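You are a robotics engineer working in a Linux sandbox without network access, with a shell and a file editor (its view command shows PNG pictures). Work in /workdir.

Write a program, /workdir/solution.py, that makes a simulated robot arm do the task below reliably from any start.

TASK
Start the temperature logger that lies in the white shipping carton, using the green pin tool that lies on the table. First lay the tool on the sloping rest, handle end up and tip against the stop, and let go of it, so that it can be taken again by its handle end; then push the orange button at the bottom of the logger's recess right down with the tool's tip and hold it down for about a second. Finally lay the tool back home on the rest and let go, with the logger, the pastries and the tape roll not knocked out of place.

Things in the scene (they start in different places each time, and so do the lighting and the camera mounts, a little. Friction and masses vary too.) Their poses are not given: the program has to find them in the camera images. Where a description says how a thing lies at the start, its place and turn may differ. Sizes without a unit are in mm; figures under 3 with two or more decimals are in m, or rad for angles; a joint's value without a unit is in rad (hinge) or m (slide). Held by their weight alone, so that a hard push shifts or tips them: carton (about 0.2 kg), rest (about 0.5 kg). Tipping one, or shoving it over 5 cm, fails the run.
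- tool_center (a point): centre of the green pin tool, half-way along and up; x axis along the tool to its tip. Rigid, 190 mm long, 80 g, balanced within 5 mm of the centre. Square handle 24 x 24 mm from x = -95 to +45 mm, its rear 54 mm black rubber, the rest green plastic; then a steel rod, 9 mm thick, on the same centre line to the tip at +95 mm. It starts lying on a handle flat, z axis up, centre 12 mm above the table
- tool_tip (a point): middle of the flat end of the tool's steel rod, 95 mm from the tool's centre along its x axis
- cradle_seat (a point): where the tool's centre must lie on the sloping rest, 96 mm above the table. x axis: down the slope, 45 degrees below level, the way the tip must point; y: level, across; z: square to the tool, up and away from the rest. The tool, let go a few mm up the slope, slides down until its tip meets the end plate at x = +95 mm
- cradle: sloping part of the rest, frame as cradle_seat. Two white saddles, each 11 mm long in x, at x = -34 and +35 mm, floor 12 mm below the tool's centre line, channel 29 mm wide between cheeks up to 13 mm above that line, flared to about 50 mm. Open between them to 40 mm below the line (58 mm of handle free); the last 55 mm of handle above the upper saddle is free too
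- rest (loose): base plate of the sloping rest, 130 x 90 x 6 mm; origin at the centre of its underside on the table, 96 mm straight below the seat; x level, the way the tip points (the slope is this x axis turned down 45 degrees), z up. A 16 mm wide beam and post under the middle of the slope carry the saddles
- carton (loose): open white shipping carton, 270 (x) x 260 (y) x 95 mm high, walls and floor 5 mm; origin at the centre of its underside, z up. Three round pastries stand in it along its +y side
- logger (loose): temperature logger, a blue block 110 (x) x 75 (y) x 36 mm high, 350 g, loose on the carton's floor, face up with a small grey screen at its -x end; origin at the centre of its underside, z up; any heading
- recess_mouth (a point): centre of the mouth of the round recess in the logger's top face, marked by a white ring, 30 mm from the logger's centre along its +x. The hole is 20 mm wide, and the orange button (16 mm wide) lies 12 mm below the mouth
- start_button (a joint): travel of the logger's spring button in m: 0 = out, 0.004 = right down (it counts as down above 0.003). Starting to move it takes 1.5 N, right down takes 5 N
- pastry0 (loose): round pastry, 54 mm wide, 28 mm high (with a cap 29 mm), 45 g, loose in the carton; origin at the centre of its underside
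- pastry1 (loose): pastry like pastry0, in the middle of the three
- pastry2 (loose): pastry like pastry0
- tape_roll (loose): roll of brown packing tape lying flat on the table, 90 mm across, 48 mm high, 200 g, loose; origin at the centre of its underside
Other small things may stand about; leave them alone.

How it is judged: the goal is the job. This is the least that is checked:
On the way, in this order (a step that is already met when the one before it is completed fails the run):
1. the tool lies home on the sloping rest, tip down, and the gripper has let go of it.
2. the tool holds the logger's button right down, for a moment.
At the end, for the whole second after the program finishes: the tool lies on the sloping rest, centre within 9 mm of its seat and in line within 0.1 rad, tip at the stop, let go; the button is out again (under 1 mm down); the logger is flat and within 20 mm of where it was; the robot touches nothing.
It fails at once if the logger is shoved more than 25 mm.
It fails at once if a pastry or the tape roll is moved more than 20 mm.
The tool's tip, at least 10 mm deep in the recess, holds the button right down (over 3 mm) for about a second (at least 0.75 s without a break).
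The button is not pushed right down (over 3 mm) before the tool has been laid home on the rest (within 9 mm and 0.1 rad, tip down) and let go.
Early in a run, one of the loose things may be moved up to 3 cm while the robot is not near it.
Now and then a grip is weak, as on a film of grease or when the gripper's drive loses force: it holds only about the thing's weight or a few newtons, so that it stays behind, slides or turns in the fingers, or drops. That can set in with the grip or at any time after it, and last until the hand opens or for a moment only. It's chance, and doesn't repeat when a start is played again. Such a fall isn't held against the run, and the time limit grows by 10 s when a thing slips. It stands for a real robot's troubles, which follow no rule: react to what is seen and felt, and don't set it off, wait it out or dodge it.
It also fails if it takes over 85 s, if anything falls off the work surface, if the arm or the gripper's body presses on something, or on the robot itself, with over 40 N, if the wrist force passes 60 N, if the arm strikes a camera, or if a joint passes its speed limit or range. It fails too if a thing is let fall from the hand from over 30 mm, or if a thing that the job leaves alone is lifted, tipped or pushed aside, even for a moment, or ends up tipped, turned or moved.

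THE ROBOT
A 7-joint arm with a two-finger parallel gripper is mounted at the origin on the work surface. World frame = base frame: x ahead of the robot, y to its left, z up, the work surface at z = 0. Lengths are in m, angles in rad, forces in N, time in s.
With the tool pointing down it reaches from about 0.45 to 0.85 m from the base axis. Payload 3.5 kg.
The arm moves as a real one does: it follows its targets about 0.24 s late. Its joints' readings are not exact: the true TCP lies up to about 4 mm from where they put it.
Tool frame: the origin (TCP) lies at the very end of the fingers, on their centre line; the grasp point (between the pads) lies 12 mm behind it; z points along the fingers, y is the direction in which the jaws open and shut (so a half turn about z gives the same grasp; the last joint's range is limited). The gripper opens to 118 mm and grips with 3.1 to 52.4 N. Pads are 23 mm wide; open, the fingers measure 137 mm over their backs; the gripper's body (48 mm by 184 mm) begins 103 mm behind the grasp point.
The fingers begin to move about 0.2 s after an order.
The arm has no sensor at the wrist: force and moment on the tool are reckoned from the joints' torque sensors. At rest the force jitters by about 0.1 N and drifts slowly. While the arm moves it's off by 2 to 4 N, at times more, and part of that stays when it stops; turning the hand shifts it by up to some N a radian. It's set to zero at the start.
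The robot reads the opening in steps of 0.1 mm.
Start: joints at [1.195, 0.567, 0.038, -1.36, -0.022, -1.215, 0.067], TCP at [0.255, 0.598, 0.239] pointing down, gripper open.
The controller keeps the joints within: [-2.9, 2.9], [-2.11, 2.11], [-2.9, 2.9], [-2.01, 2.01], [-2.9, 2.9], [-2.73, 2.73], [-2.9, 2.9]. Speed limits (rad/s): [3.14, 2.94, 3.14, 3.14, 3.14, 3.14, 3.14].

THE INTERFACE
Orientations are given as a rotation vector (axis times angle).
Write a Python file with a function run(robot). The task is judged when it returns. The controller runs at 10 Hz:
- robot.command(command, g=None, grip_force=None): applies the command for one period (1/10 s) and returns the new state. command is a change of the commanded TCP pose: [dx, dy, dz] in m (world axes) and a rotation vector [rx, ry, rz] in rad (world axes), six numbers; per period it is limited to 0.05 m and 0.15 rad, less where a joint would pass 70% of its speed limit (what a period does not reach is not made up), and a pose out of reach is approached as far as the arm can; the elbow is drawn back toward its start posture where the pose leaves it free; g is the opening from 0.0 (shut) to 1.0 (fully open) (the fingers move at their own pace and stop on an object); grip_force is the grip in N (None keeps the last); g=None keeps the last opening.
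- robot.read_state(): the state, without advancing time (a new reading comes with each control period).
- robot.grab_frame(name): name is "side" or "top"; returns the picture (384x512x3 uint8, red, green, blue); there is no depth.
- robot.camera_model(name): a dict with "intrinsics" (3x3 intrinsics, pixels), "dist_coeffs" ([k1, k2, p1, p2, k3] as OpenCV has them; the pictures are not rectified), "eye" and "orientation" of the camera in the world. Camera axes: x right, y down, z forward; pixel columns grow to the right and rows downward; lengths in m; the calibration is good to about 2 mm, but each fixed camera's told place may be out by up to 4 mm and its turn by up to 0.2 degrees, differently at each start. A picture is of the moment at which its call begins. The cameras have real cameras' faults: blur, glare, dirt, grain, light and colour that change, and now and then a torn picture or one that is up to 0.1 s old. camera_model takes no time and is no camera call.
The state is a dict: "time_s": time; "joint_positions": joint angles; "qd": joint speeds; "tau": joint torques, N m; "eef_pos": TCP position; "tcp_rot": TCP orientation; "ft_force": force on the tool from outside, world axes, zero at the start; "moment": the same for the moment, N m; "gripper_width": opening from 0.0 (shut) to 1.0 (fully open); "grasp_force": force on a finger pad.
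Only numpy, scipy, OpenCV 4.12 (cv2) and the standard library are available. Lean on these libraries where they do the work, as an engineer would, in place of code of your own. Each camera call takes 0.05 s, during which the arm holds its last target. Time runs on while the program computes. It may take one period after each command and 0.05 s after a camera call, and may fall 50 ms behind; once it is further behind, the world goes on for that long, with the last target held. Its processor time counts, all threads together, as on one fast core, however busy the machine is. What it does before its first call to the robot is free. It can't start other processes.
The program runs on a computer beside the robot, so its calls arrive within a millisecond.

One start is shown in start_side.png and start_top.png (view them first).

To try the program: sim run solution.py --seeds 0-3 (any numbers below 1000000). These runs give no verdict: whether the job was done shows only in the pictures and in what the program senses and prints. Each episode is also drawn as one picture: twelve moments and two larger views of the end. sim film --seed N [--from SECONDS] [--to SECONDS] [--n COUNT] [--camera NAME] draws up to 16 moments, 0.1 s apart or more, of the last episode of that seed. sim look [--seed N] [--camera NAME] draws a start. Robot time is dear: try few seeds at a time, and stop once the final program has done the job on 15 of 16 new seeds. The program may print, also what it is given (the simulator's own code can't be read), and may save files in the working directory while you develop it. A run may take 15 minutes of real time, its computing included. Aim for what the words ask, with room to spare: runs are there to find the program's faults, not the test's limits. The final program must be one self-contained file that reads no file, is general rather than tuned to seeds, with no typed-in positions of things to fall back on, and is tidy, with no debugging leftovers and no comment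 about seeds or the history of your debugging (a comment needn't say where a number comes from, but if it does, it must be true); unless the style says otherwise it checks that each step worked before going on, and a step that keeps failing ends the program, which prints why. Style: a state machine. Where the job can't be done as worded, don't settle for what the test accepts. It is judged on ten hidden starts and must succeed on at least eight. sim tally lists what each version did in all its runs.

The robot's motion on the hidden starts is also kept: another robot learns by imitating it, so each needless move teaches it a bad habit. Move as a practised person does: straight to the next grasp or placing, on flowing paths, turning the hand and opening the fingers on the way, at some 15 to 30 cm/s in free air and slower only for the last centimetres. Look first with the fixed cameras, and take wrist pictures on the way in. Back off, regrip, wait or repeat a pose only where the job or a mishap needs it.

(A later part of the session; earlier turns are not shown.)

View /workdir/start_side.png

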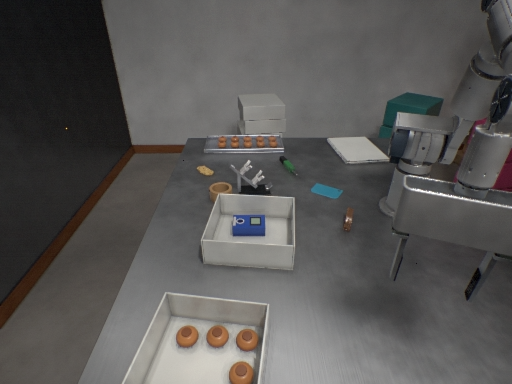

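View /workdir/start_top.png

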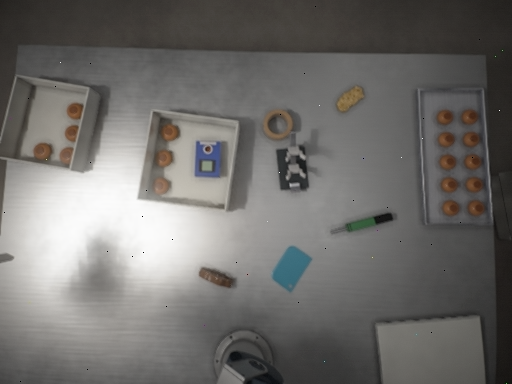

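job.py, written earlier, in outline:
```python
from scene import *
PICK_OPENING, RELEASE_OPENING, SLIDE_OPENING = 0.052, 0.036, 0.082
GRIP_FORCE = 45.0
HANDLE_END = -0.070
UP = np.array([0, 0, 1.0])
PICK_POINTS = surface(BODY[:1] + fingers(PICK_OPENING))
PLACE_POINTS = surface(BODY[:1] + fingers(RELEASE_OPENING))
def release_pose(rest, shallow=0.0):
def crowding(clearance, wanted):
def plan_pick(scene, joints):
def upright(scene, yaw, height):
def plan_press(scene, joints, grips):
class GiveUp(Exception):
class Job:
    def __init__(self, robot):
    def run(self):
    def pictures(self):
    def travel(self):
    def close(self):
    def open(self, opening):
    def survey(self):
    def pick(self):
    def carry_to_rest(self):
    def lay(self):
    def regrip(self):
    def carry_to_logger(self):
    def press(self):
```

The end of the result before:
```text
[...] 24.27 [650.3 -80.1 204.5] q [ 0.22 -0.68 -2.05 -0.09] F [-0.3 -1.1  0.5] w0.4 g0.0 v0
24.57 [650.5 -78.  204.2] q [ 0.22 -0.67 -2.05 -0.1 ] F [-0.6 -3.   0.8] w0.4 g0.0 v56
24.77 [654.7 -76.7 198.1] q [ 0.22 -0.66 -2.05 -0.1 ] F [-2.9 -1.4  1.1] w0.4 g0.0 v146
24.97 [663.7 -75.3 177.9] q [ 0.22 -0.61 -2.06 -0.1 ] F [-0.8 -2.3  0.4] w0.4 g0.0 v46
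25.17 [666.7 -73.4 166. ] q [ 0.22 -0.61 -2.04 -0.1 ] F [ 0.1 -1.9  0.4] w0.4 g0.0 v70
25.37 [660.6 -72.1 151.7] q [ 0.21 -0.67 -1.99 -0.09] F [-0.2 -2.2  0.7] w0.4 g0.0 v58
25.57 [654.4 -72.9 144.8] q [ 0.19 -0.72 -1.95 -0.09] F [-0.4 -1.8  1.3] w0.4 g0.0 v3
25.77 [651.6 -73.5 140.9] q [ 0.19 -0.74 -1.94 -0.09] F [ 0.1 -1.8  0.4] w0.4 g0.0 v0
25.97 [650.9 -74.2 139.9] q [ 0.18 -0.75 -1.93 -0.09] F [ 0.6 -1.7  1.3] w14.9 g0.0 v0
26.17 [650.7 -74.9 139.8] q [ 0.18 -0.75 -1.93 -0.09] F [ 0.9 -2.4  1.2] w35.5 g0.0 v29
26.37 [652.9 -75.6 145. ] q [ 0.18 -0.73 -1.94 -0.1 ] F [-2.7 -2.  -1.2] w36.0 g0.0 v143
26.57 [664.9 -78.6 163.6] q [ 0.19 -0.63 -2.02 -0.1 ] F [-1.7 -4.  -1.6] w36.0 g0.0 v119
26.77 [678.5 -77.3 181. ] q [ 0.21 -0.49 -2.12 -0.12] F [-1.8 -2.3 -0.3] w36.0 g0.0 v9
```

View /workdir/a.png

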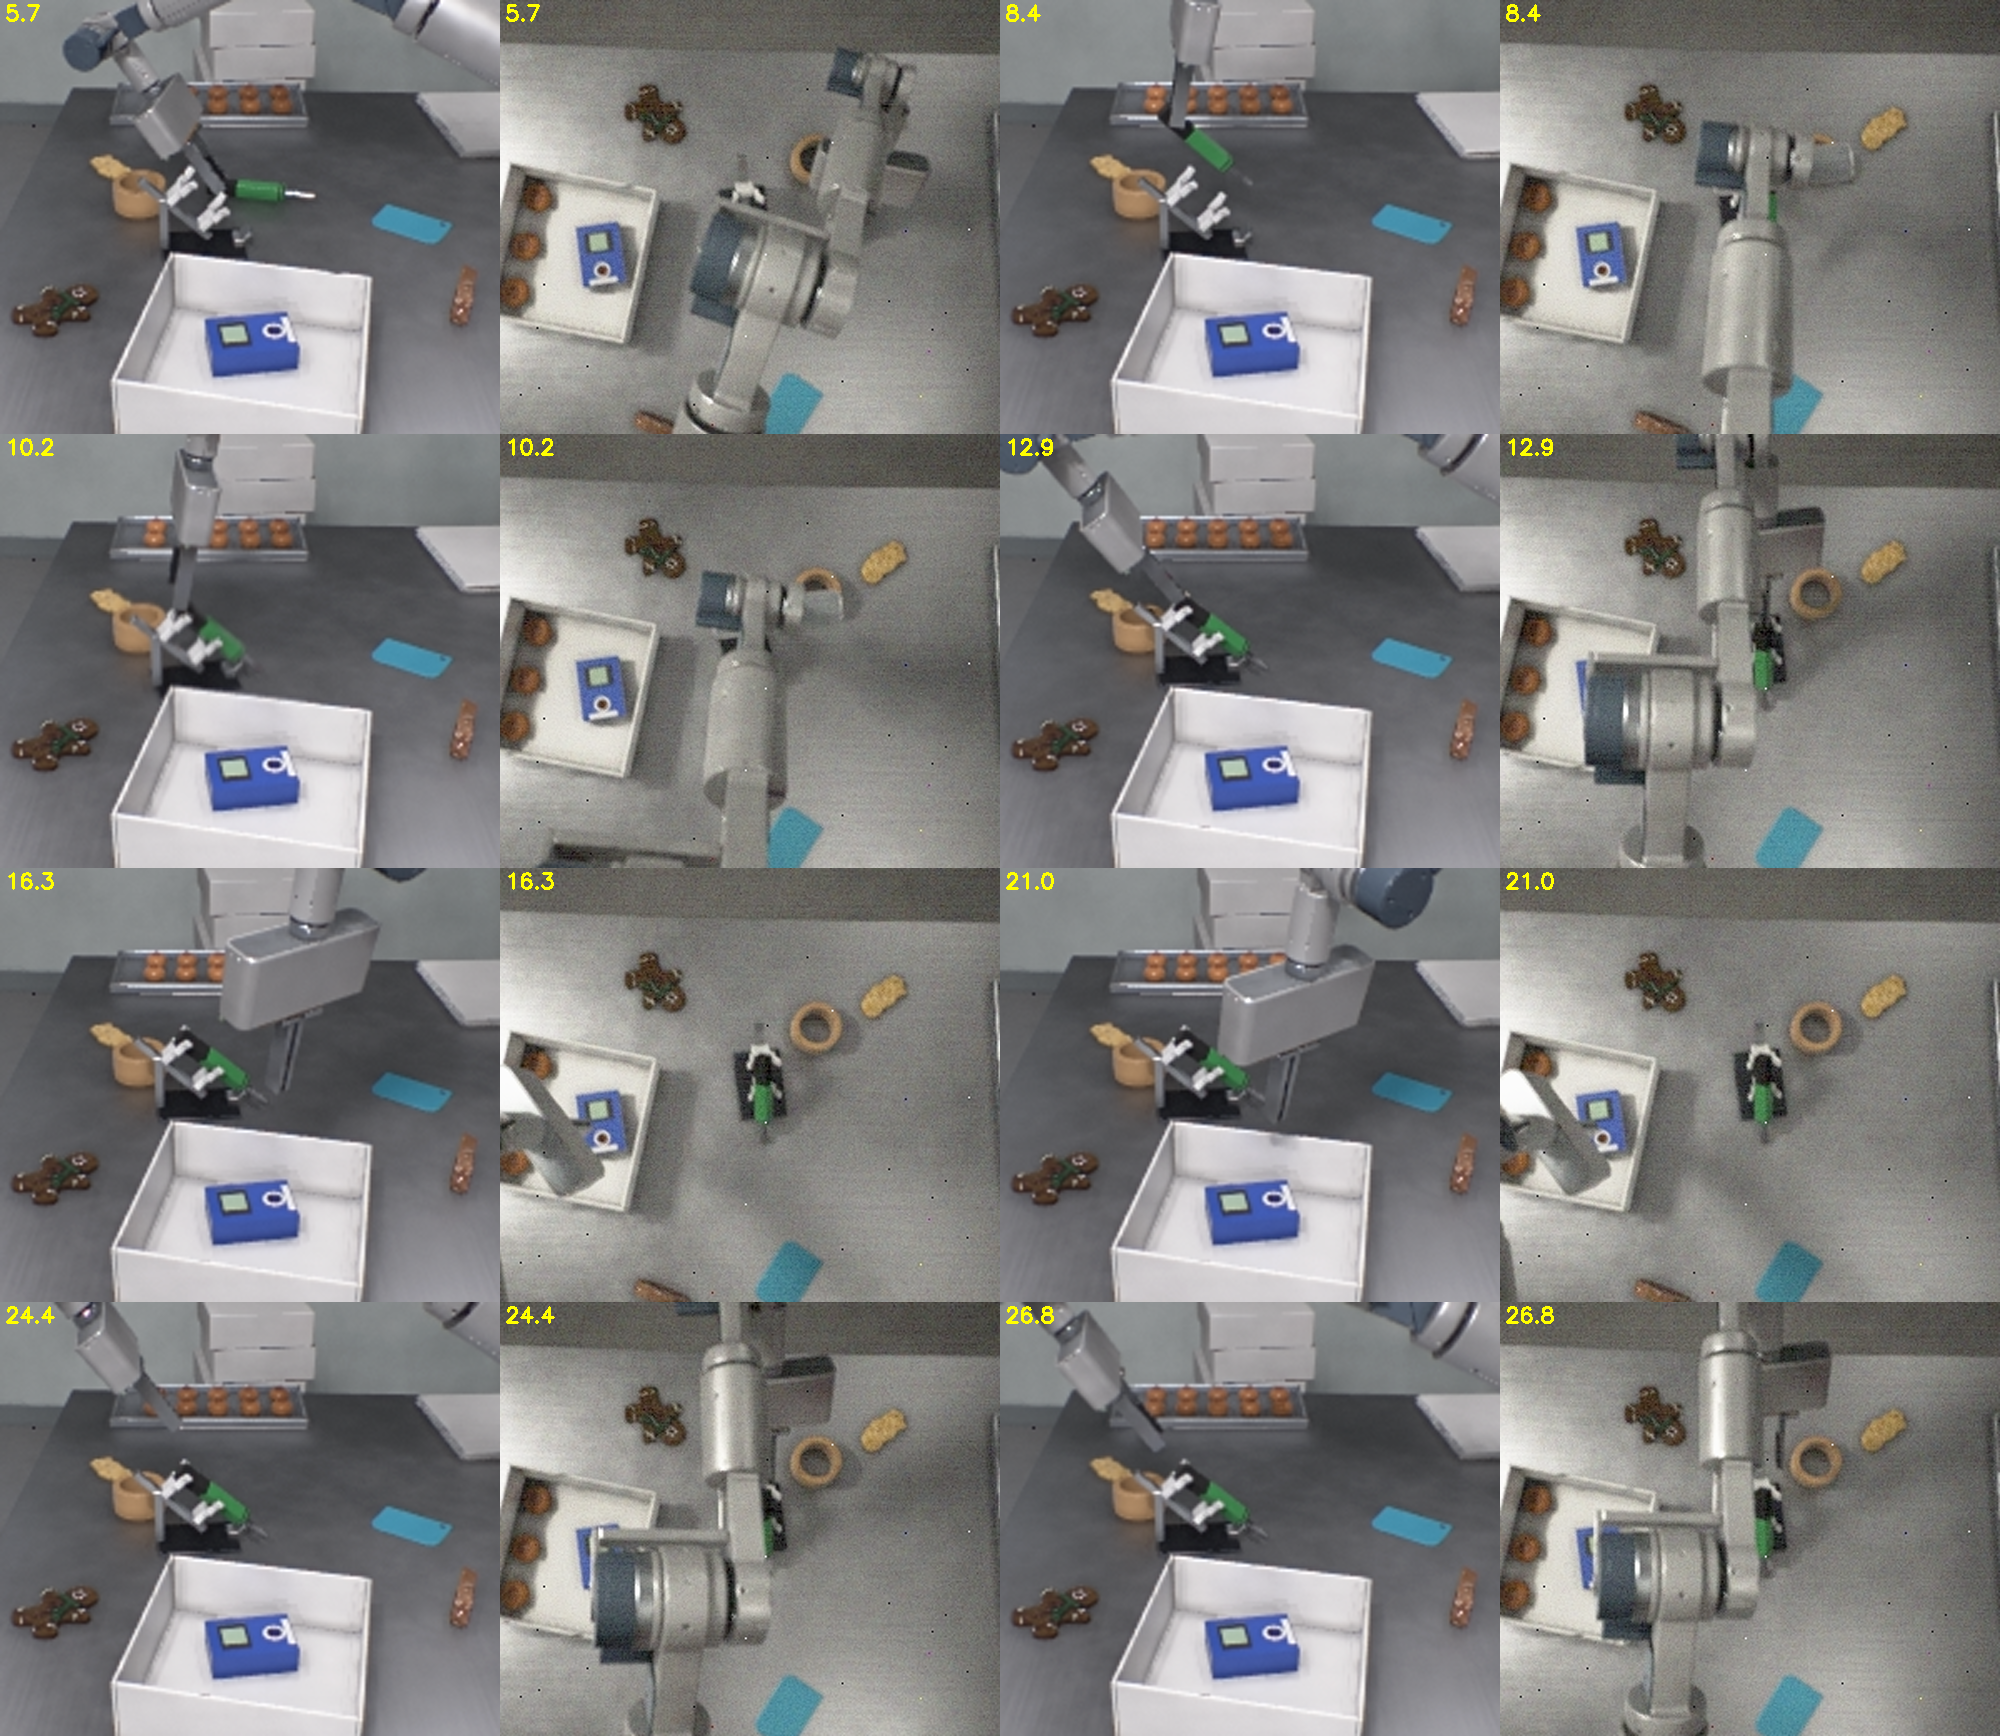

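```bash
cd /workdir; cat > ov.py <<'E'
from job import *
import pickle,sys
np.set_printoptions(precision=4,suppress=True,linewidth=200)
L=pickle.load(open('logs/11867.pkl','rb'))
M={e[1]:Camera(e[2]) for e in L if e[0]=='model'}
fr=[];st=None
for e in L:
    if e[0] in('cmd','state'):st=e[-1]
    if e[0]=='frame':fr.append((e[1],e[2],st))
top=M['top'];side=M['side']
rest=find_rest(top,clean(fr[0][1]))[0];tool=find_tool(top,clean(fr[0][1]))[0];print(rest,tool)
print(find_rest(top,clean(fr[15][1]),None,rest))
side.shift=np.array([-1.5,4.2])/3.9
def wire(im,cam,T,boxes,col,o,z):
    for b in boxes:
        uv=(cam.project(apply(T,b.corners))-o+.5)*z-.5
        for _,_,ids in FACES: cv2.polylines(im,[np.int32(uv[ids])],True,col,1)
out=[[],[]]
for k in (3,6,8,10):
    n,im,st=fr[k];o=np.array([222,135]);z=8
    c=cv2.resize(im[o[1]:o[1]+85,o[0]:o[0]+62],None,fx=z,fy=z,interpolation=cv2.INTER_CUBIC);c=(255*(c/255)**.7).astype('uint8');out[0].append(c.copy())
    H=pose(st['eef_pos'],st['tcp_rot'])
    wire(c,side,rest,REST.boxes,(255,0,0),o,z);wire(c,side,H,fingers(st['gripper_width']*.118)+BODY,(255,255,0),o,z)
    if k==6:wire(c,side,H@inv(grip(-.07,.0094,np.radians(35))),TOOL.boxes,(0,255,255),o,z)
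    out[1].append(c)
cv2.imwrite('a.png',np.vstack([np.hstack(r) for r in out])[...,::-1])
E
python3 ov.py; sim film --seed 2 --from 9.2 --to 10.4 --n 12
```

View /workdir/a.png

```text
[[-0.9909  0.1349  0.      0.6089]
 [-0.1349 -0.9909  0.     -0.0808]
 [ 0.      0.      1.      0.    ]
 [ 0.      0.      0.      1.    ]] [[-0.9819 -0.1893  0.      0.5226]
 [ 0.1893 -0.9819  0.     -0.2252]
 [ 0.      0.      1.      0.012 ]
 [ 0.      0.      0.      1.    ]]
(array([[-0.9934,  0.1146,  0.    ,  0.6323],
       [-0.1146, -0.9934,  0.    , -0.0806],
       [ 0.    ,  0.    ,  1.    ,  0.    ],
       [ 0.    ,  0.    ,  0.    ,  1.    ]]), np.float64(0.6080773880395396))
picture: /workdir/pics/part_0_2.png
```

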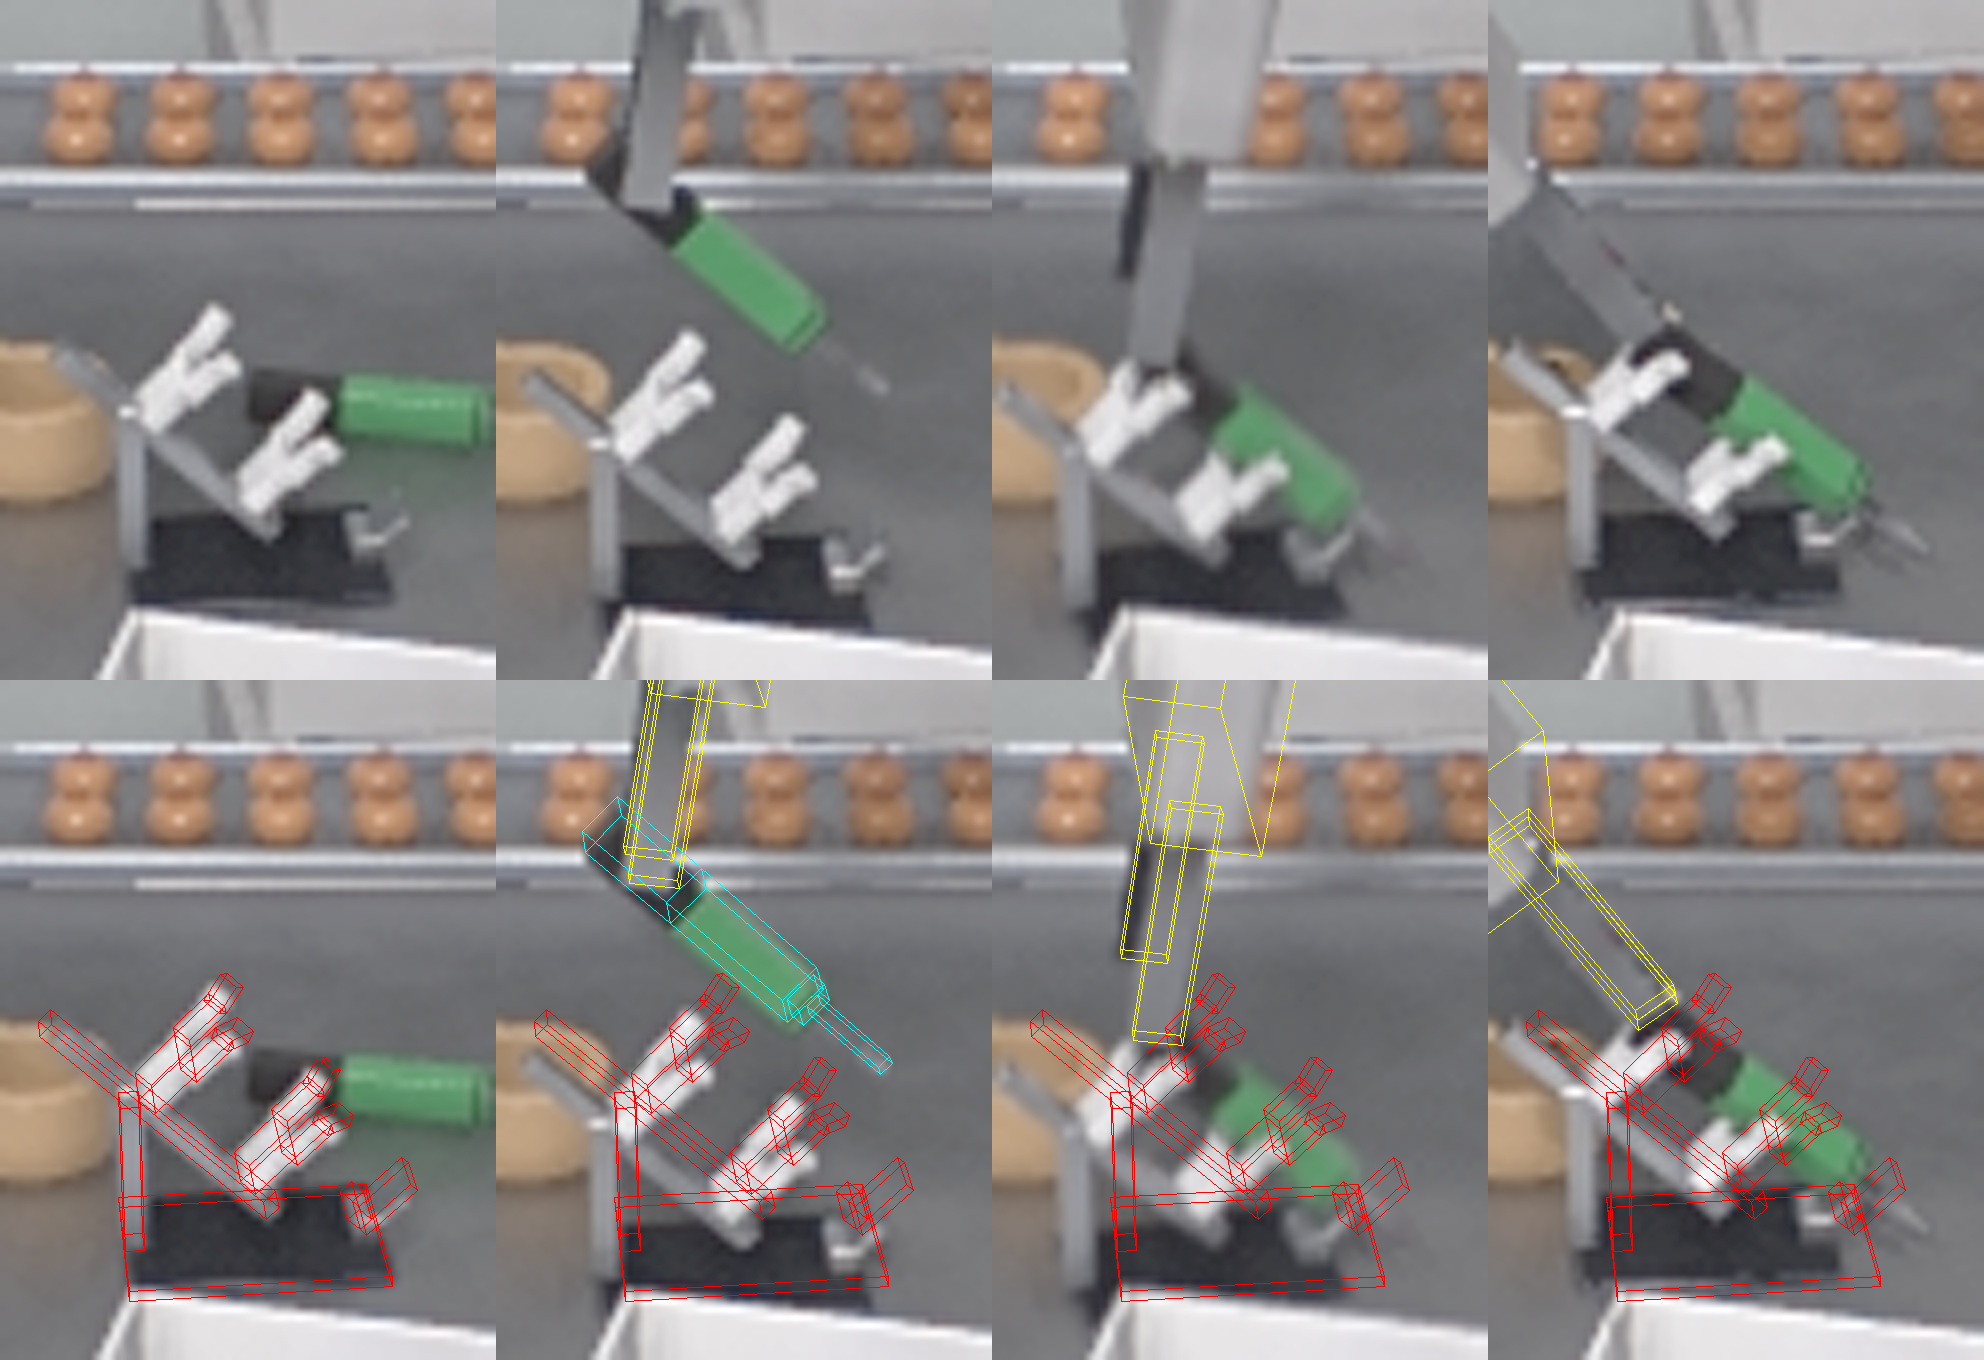

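```bash
cd /workdir; cat > trk.py <<'E'
import sys,pickle,numpy as np
np.set_printoptions(precision=1,suppress=True,linewidth=200)
L=pickle.load(open('logs/%s.pkl'%sys.argv[1],'rb'))
C=[e for e in L if e[0]=='cmd']
t=np.array([e[3]['time_s'] for e in C]);P=np.array([e[3]['eef_pos'] for e in C])*1e3
U=(np.cumsum([e[1][:3] for e in C],0)+L[0][1]['eef_pos'])*1e3
tt=np.arange(0,t[-1]+.01,.005);Ut=U[np.clip(np.searchsorted(t-.1,tt,'right')-1,0,None)]
from scipy.signal import lfilter
best=[]
for d in range(0,40,2):
  for tau in np.arange(.02,.25,.01):
    a=.005/tau;Y=lfilter([a],[1,a-1],Ut-Ut[0],axis=0)+Ut[0]
    E=P-np.c_[[np.interp(t-d*.005,tt,Y[:,i]) for i in range(3)]].T
    best.append((np.abs(E-np.median(E,0)).mean(),d*.005,tau,E))
b=min(best,key=lambda x:x[0]);print(b[:3])
for i in range(0,len(t),3):print('%.1f'%t[i],b[3][i],(P-U)[i],'v%.0f'%(np.linalg.norm(C[i][1][:3])*1e4))
E
python3 trk.py 11867
```

```text
(np.float64(1.0957862947880428), 0.17, np.float64(0.11999999999999998))
0.9 [-1.   2.5  0.9] [-1.   2.5  0.9] v27
1.2 [-2.5  0.6  1.1] [-17.2  37.9   4. ] v243
1.5 [ 1.7 -1.8  1.2] [-22.1  58.5   6. ] v290
1.8 [ 3.4 -0.5  1.3] [-21.4  62.1   6.3] v290
2.1 [4.4 0.2 1. ] [-20.4  62.9   6. ] v290
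2.4 [4.8 0.2 3.6] [-20.   62.9   8.6] v290
2.7 [ 0.7 -1.9  2. ] [-24.   60.8   6.9] v290
3.0 [-0.4  0.8  1.7] [-25.2  63.5   6.7] v290
3.3 [-0.1  1.4  1.9] [-24.9  64.1   6.9] v290
3.6 [-0.1 -0.6  2.8] [-24.9  62.2   7.8] v290
3.9 [-0.  -1.7  3.6] [-24.8  61.    8.6] v289
4.2 [-0.  -1.5  3. ] [-16.   38.9  22.7] v175
4.5 [-2.2 -1.3  2.2] [-4.4  4.5 37.9] v160
4.8 [ 2.6 -0.1  2. ] [ 2.5  0.3 39.2] v160
5.1 [0.8 0.2 0. ] [ 0.8  0.2 30.6] v102
5.4 [0.1 0.2 0.7] [0.1 0.2 5.5] v0
5.7 [0.2 0.1 1. ] [0.2 0.1 1.4] v0
6.2 [ 0.   0.6 -3.4] [  0.    0.6 -35.6] v219
6.5 [-2.   0.8 -0.4] [ -3.3  -0.9 -56.2] v223
6.8 [-0.  -4.1  1.4] [-16.3 -28.8 -27.9] v208
7.1 [-0.5 -6.9  2.5] [-19.6 -45.7 -25.7] v225
7.4 [ 0.8 -5.2  3.3] [-11.3 -44.  -20.9] v188
7.7 [ 2.  -1.8  3.4] [ -1.6 -19.6  19. ] v106
8.0 [ 0.8 -1.3  3.6] [ 0.5 -3.1  6.3] v0
8.3 [ 0.4 -0.4  1.2] [ 0.3 -0.5  1.4] v0
8.8 [0.5 0.2 1.4] [ 4.6  0.6 22.7] v152
9.1 [0.3 0.2 1.6] [-0.5  0.1 16.7] v66
9.4 [ 0.1 -0.2  0.7] [-2.2 -0.5 15.4] v58
9.7 [ 2.1 -1.2  5.9] [ 1.7 -1.3  8.5] v0
10.0 [ 0.8 -0.2  2. ] [ 0.8 -0.2  2.2] v0
10.5 [-0.1  0.1  0.1] [-0.   0.1  0.3] v2
10.8 [-1.7  1.4 -0.1] [-1.   1.5  2. ] v12
11.1 [-1.4 -1.9 -1.2] [-0.5 -1.7  1. ] v9
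11.4 [-0.3 -1.4 -0.8] [ 0.3 -1.3  0.6] v5
11.7 [-0.5 -1.5  0.2] [-0.4 -1.4  0.4] v0
12.0 [-1.8 -0.2  0.8] [-1.8 -0.2  0.9] v0
12.3 [-1.5 -1.1  1.1] [-1.5 -1.1  1.1] v0
12.6 [-1.4 -1.1  1.1] [-1.4 -1.1  1.1] v0
12.9 [-1.2 -1.   1.1] [-1.2 -1.   1.1] v0
13.3 [-1.8  0.8 -2.4] [ -1.8   0.8 -43.4] v266
13.6 [ 0.2  0.9 -2.3] [  2.6  -4.6 -40.6] v106
13.9 [1.4 1.5 0.6] [ 15.5 -28.5 -12.4] v187
14.2 [2.5 1.6 2.9] [ 22.9 -39.   -7.6] v210
14.5 [2.6 2.5 3.5] [ 25.6 -42.9  -4.5] v229
14.8 [2.1 4.2 3.4] [ 26.1 -45.5  -1.6] v245
15.1 [1.1 4.6 3.1] [ 18.1 -33.3   4.9] v135
15.4 [0.3 4.8 3. ] [ 3.1 -1.6 32.6] v159
15.7 [0.8 4.  6.1] [ 1.   3.5 31.2] v72
16.0 [0.3 0.9 2.9] [0.3 0.9 6. ] v0
16.3 [-0.1  1.3  1.5] [-0.1  1.3  1.7] v0
16.8 [0.4 0.2 0.5] [-0.3  1.4  8.9] v23
17.1 [0.2 0.2 0.4] [0.2 0.3 8.7] v39
17.4 [0.1 0.2 0.6] [0.1 0.2 3.1] v0
17.7 [0.2 0.2 0.8] [0.2 0.2 2.2] v6
18.0 [0.2 0.2 0.7] [0.2 0.2 2.1] v6
18.3 [0.2 0.2 0.7] [0.2 0.2 2.1] v6
18.6 [0.2 0.2 0.7] [0.2 0.2 2.1] v6
18.9 [0.2 0.2 0.7] [0.2 0.2 2.1] v6
19.2 [0.2 0.2 0.7] [0.2 0.2 2.1] v6
19.5 [0.2 0.2 0.7] [0.2 0.2 2.1] v6
19.8 [0.2 0.2 0.7] [0.2 0.2 2.1] v6
20.1 [0.2 0.2 0.7] [0.2 0.2 1.5] v0
20.4 [0.2 0.2 0.7] [0.2 0.2 0.8] v0
20.7 [0.2 0.2 0.6] [0.2 0.2 0.6] v0
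21.0 [0.1 0.2 0.5] [0.1 0.2 0.5] v0
21.4 [-2.5 -1.3 -3.2] [ -2.5  -1.3 -36.4] v223
21.7 [-0.7 -0.4 -1.1] [ -1.9   2.5 -55.1] v202
22.0 [ 1.  -2.  -1.6] [-14.2  32.4 -10.7] v220
22.3 [ 0.6 -2.1  2.8] [-22.7  46.9   6.8] v237
22.6 [ 0.9 -2.   2.7] [-22.4  44.4  10.5] v220
22.9 [0.8 0.5 2.6] [-20.3  42.7  13.1] v201
23.2 [1.5 0.2 2.6] [-14.   33.5  19.8] v165
23.5 [0.7 0.6 0.1] [-3.   9.  24.1] v53
23.8 [0.4 1.5 1.8] [0.1 2.1 4.1] v0
24.1 [ 0.3 -2.2  1.5] [ 0.2 -2.2  1.6] v0
24.4 [ 0.1 -1.1  0.9] [ 0.1 -1.1  0.9] v0
24.8 [1.  0.4 0.7] [-12.1  -3.   24. ] v146
25.1 [-2.1 -0.2 -0.5] [ 1.  -0.1 12.9] v67
25.4 [ 0.3  2.  -2.2] [ 8.4  3.1 10.1] v58
25.7 [0.6 2.1 1.2] [2.1 2.3 3.3] v0
26.0 [0.4 1.3 0.7] [0.5 1.3 0.8] v0
26.3 [-0.2  0.4  0.3] [-6.5 -0.5 -8.7] v88
26.6 [ 0.9 -5.   5.2] [-16.1  -7.3 -19.2] v119
```

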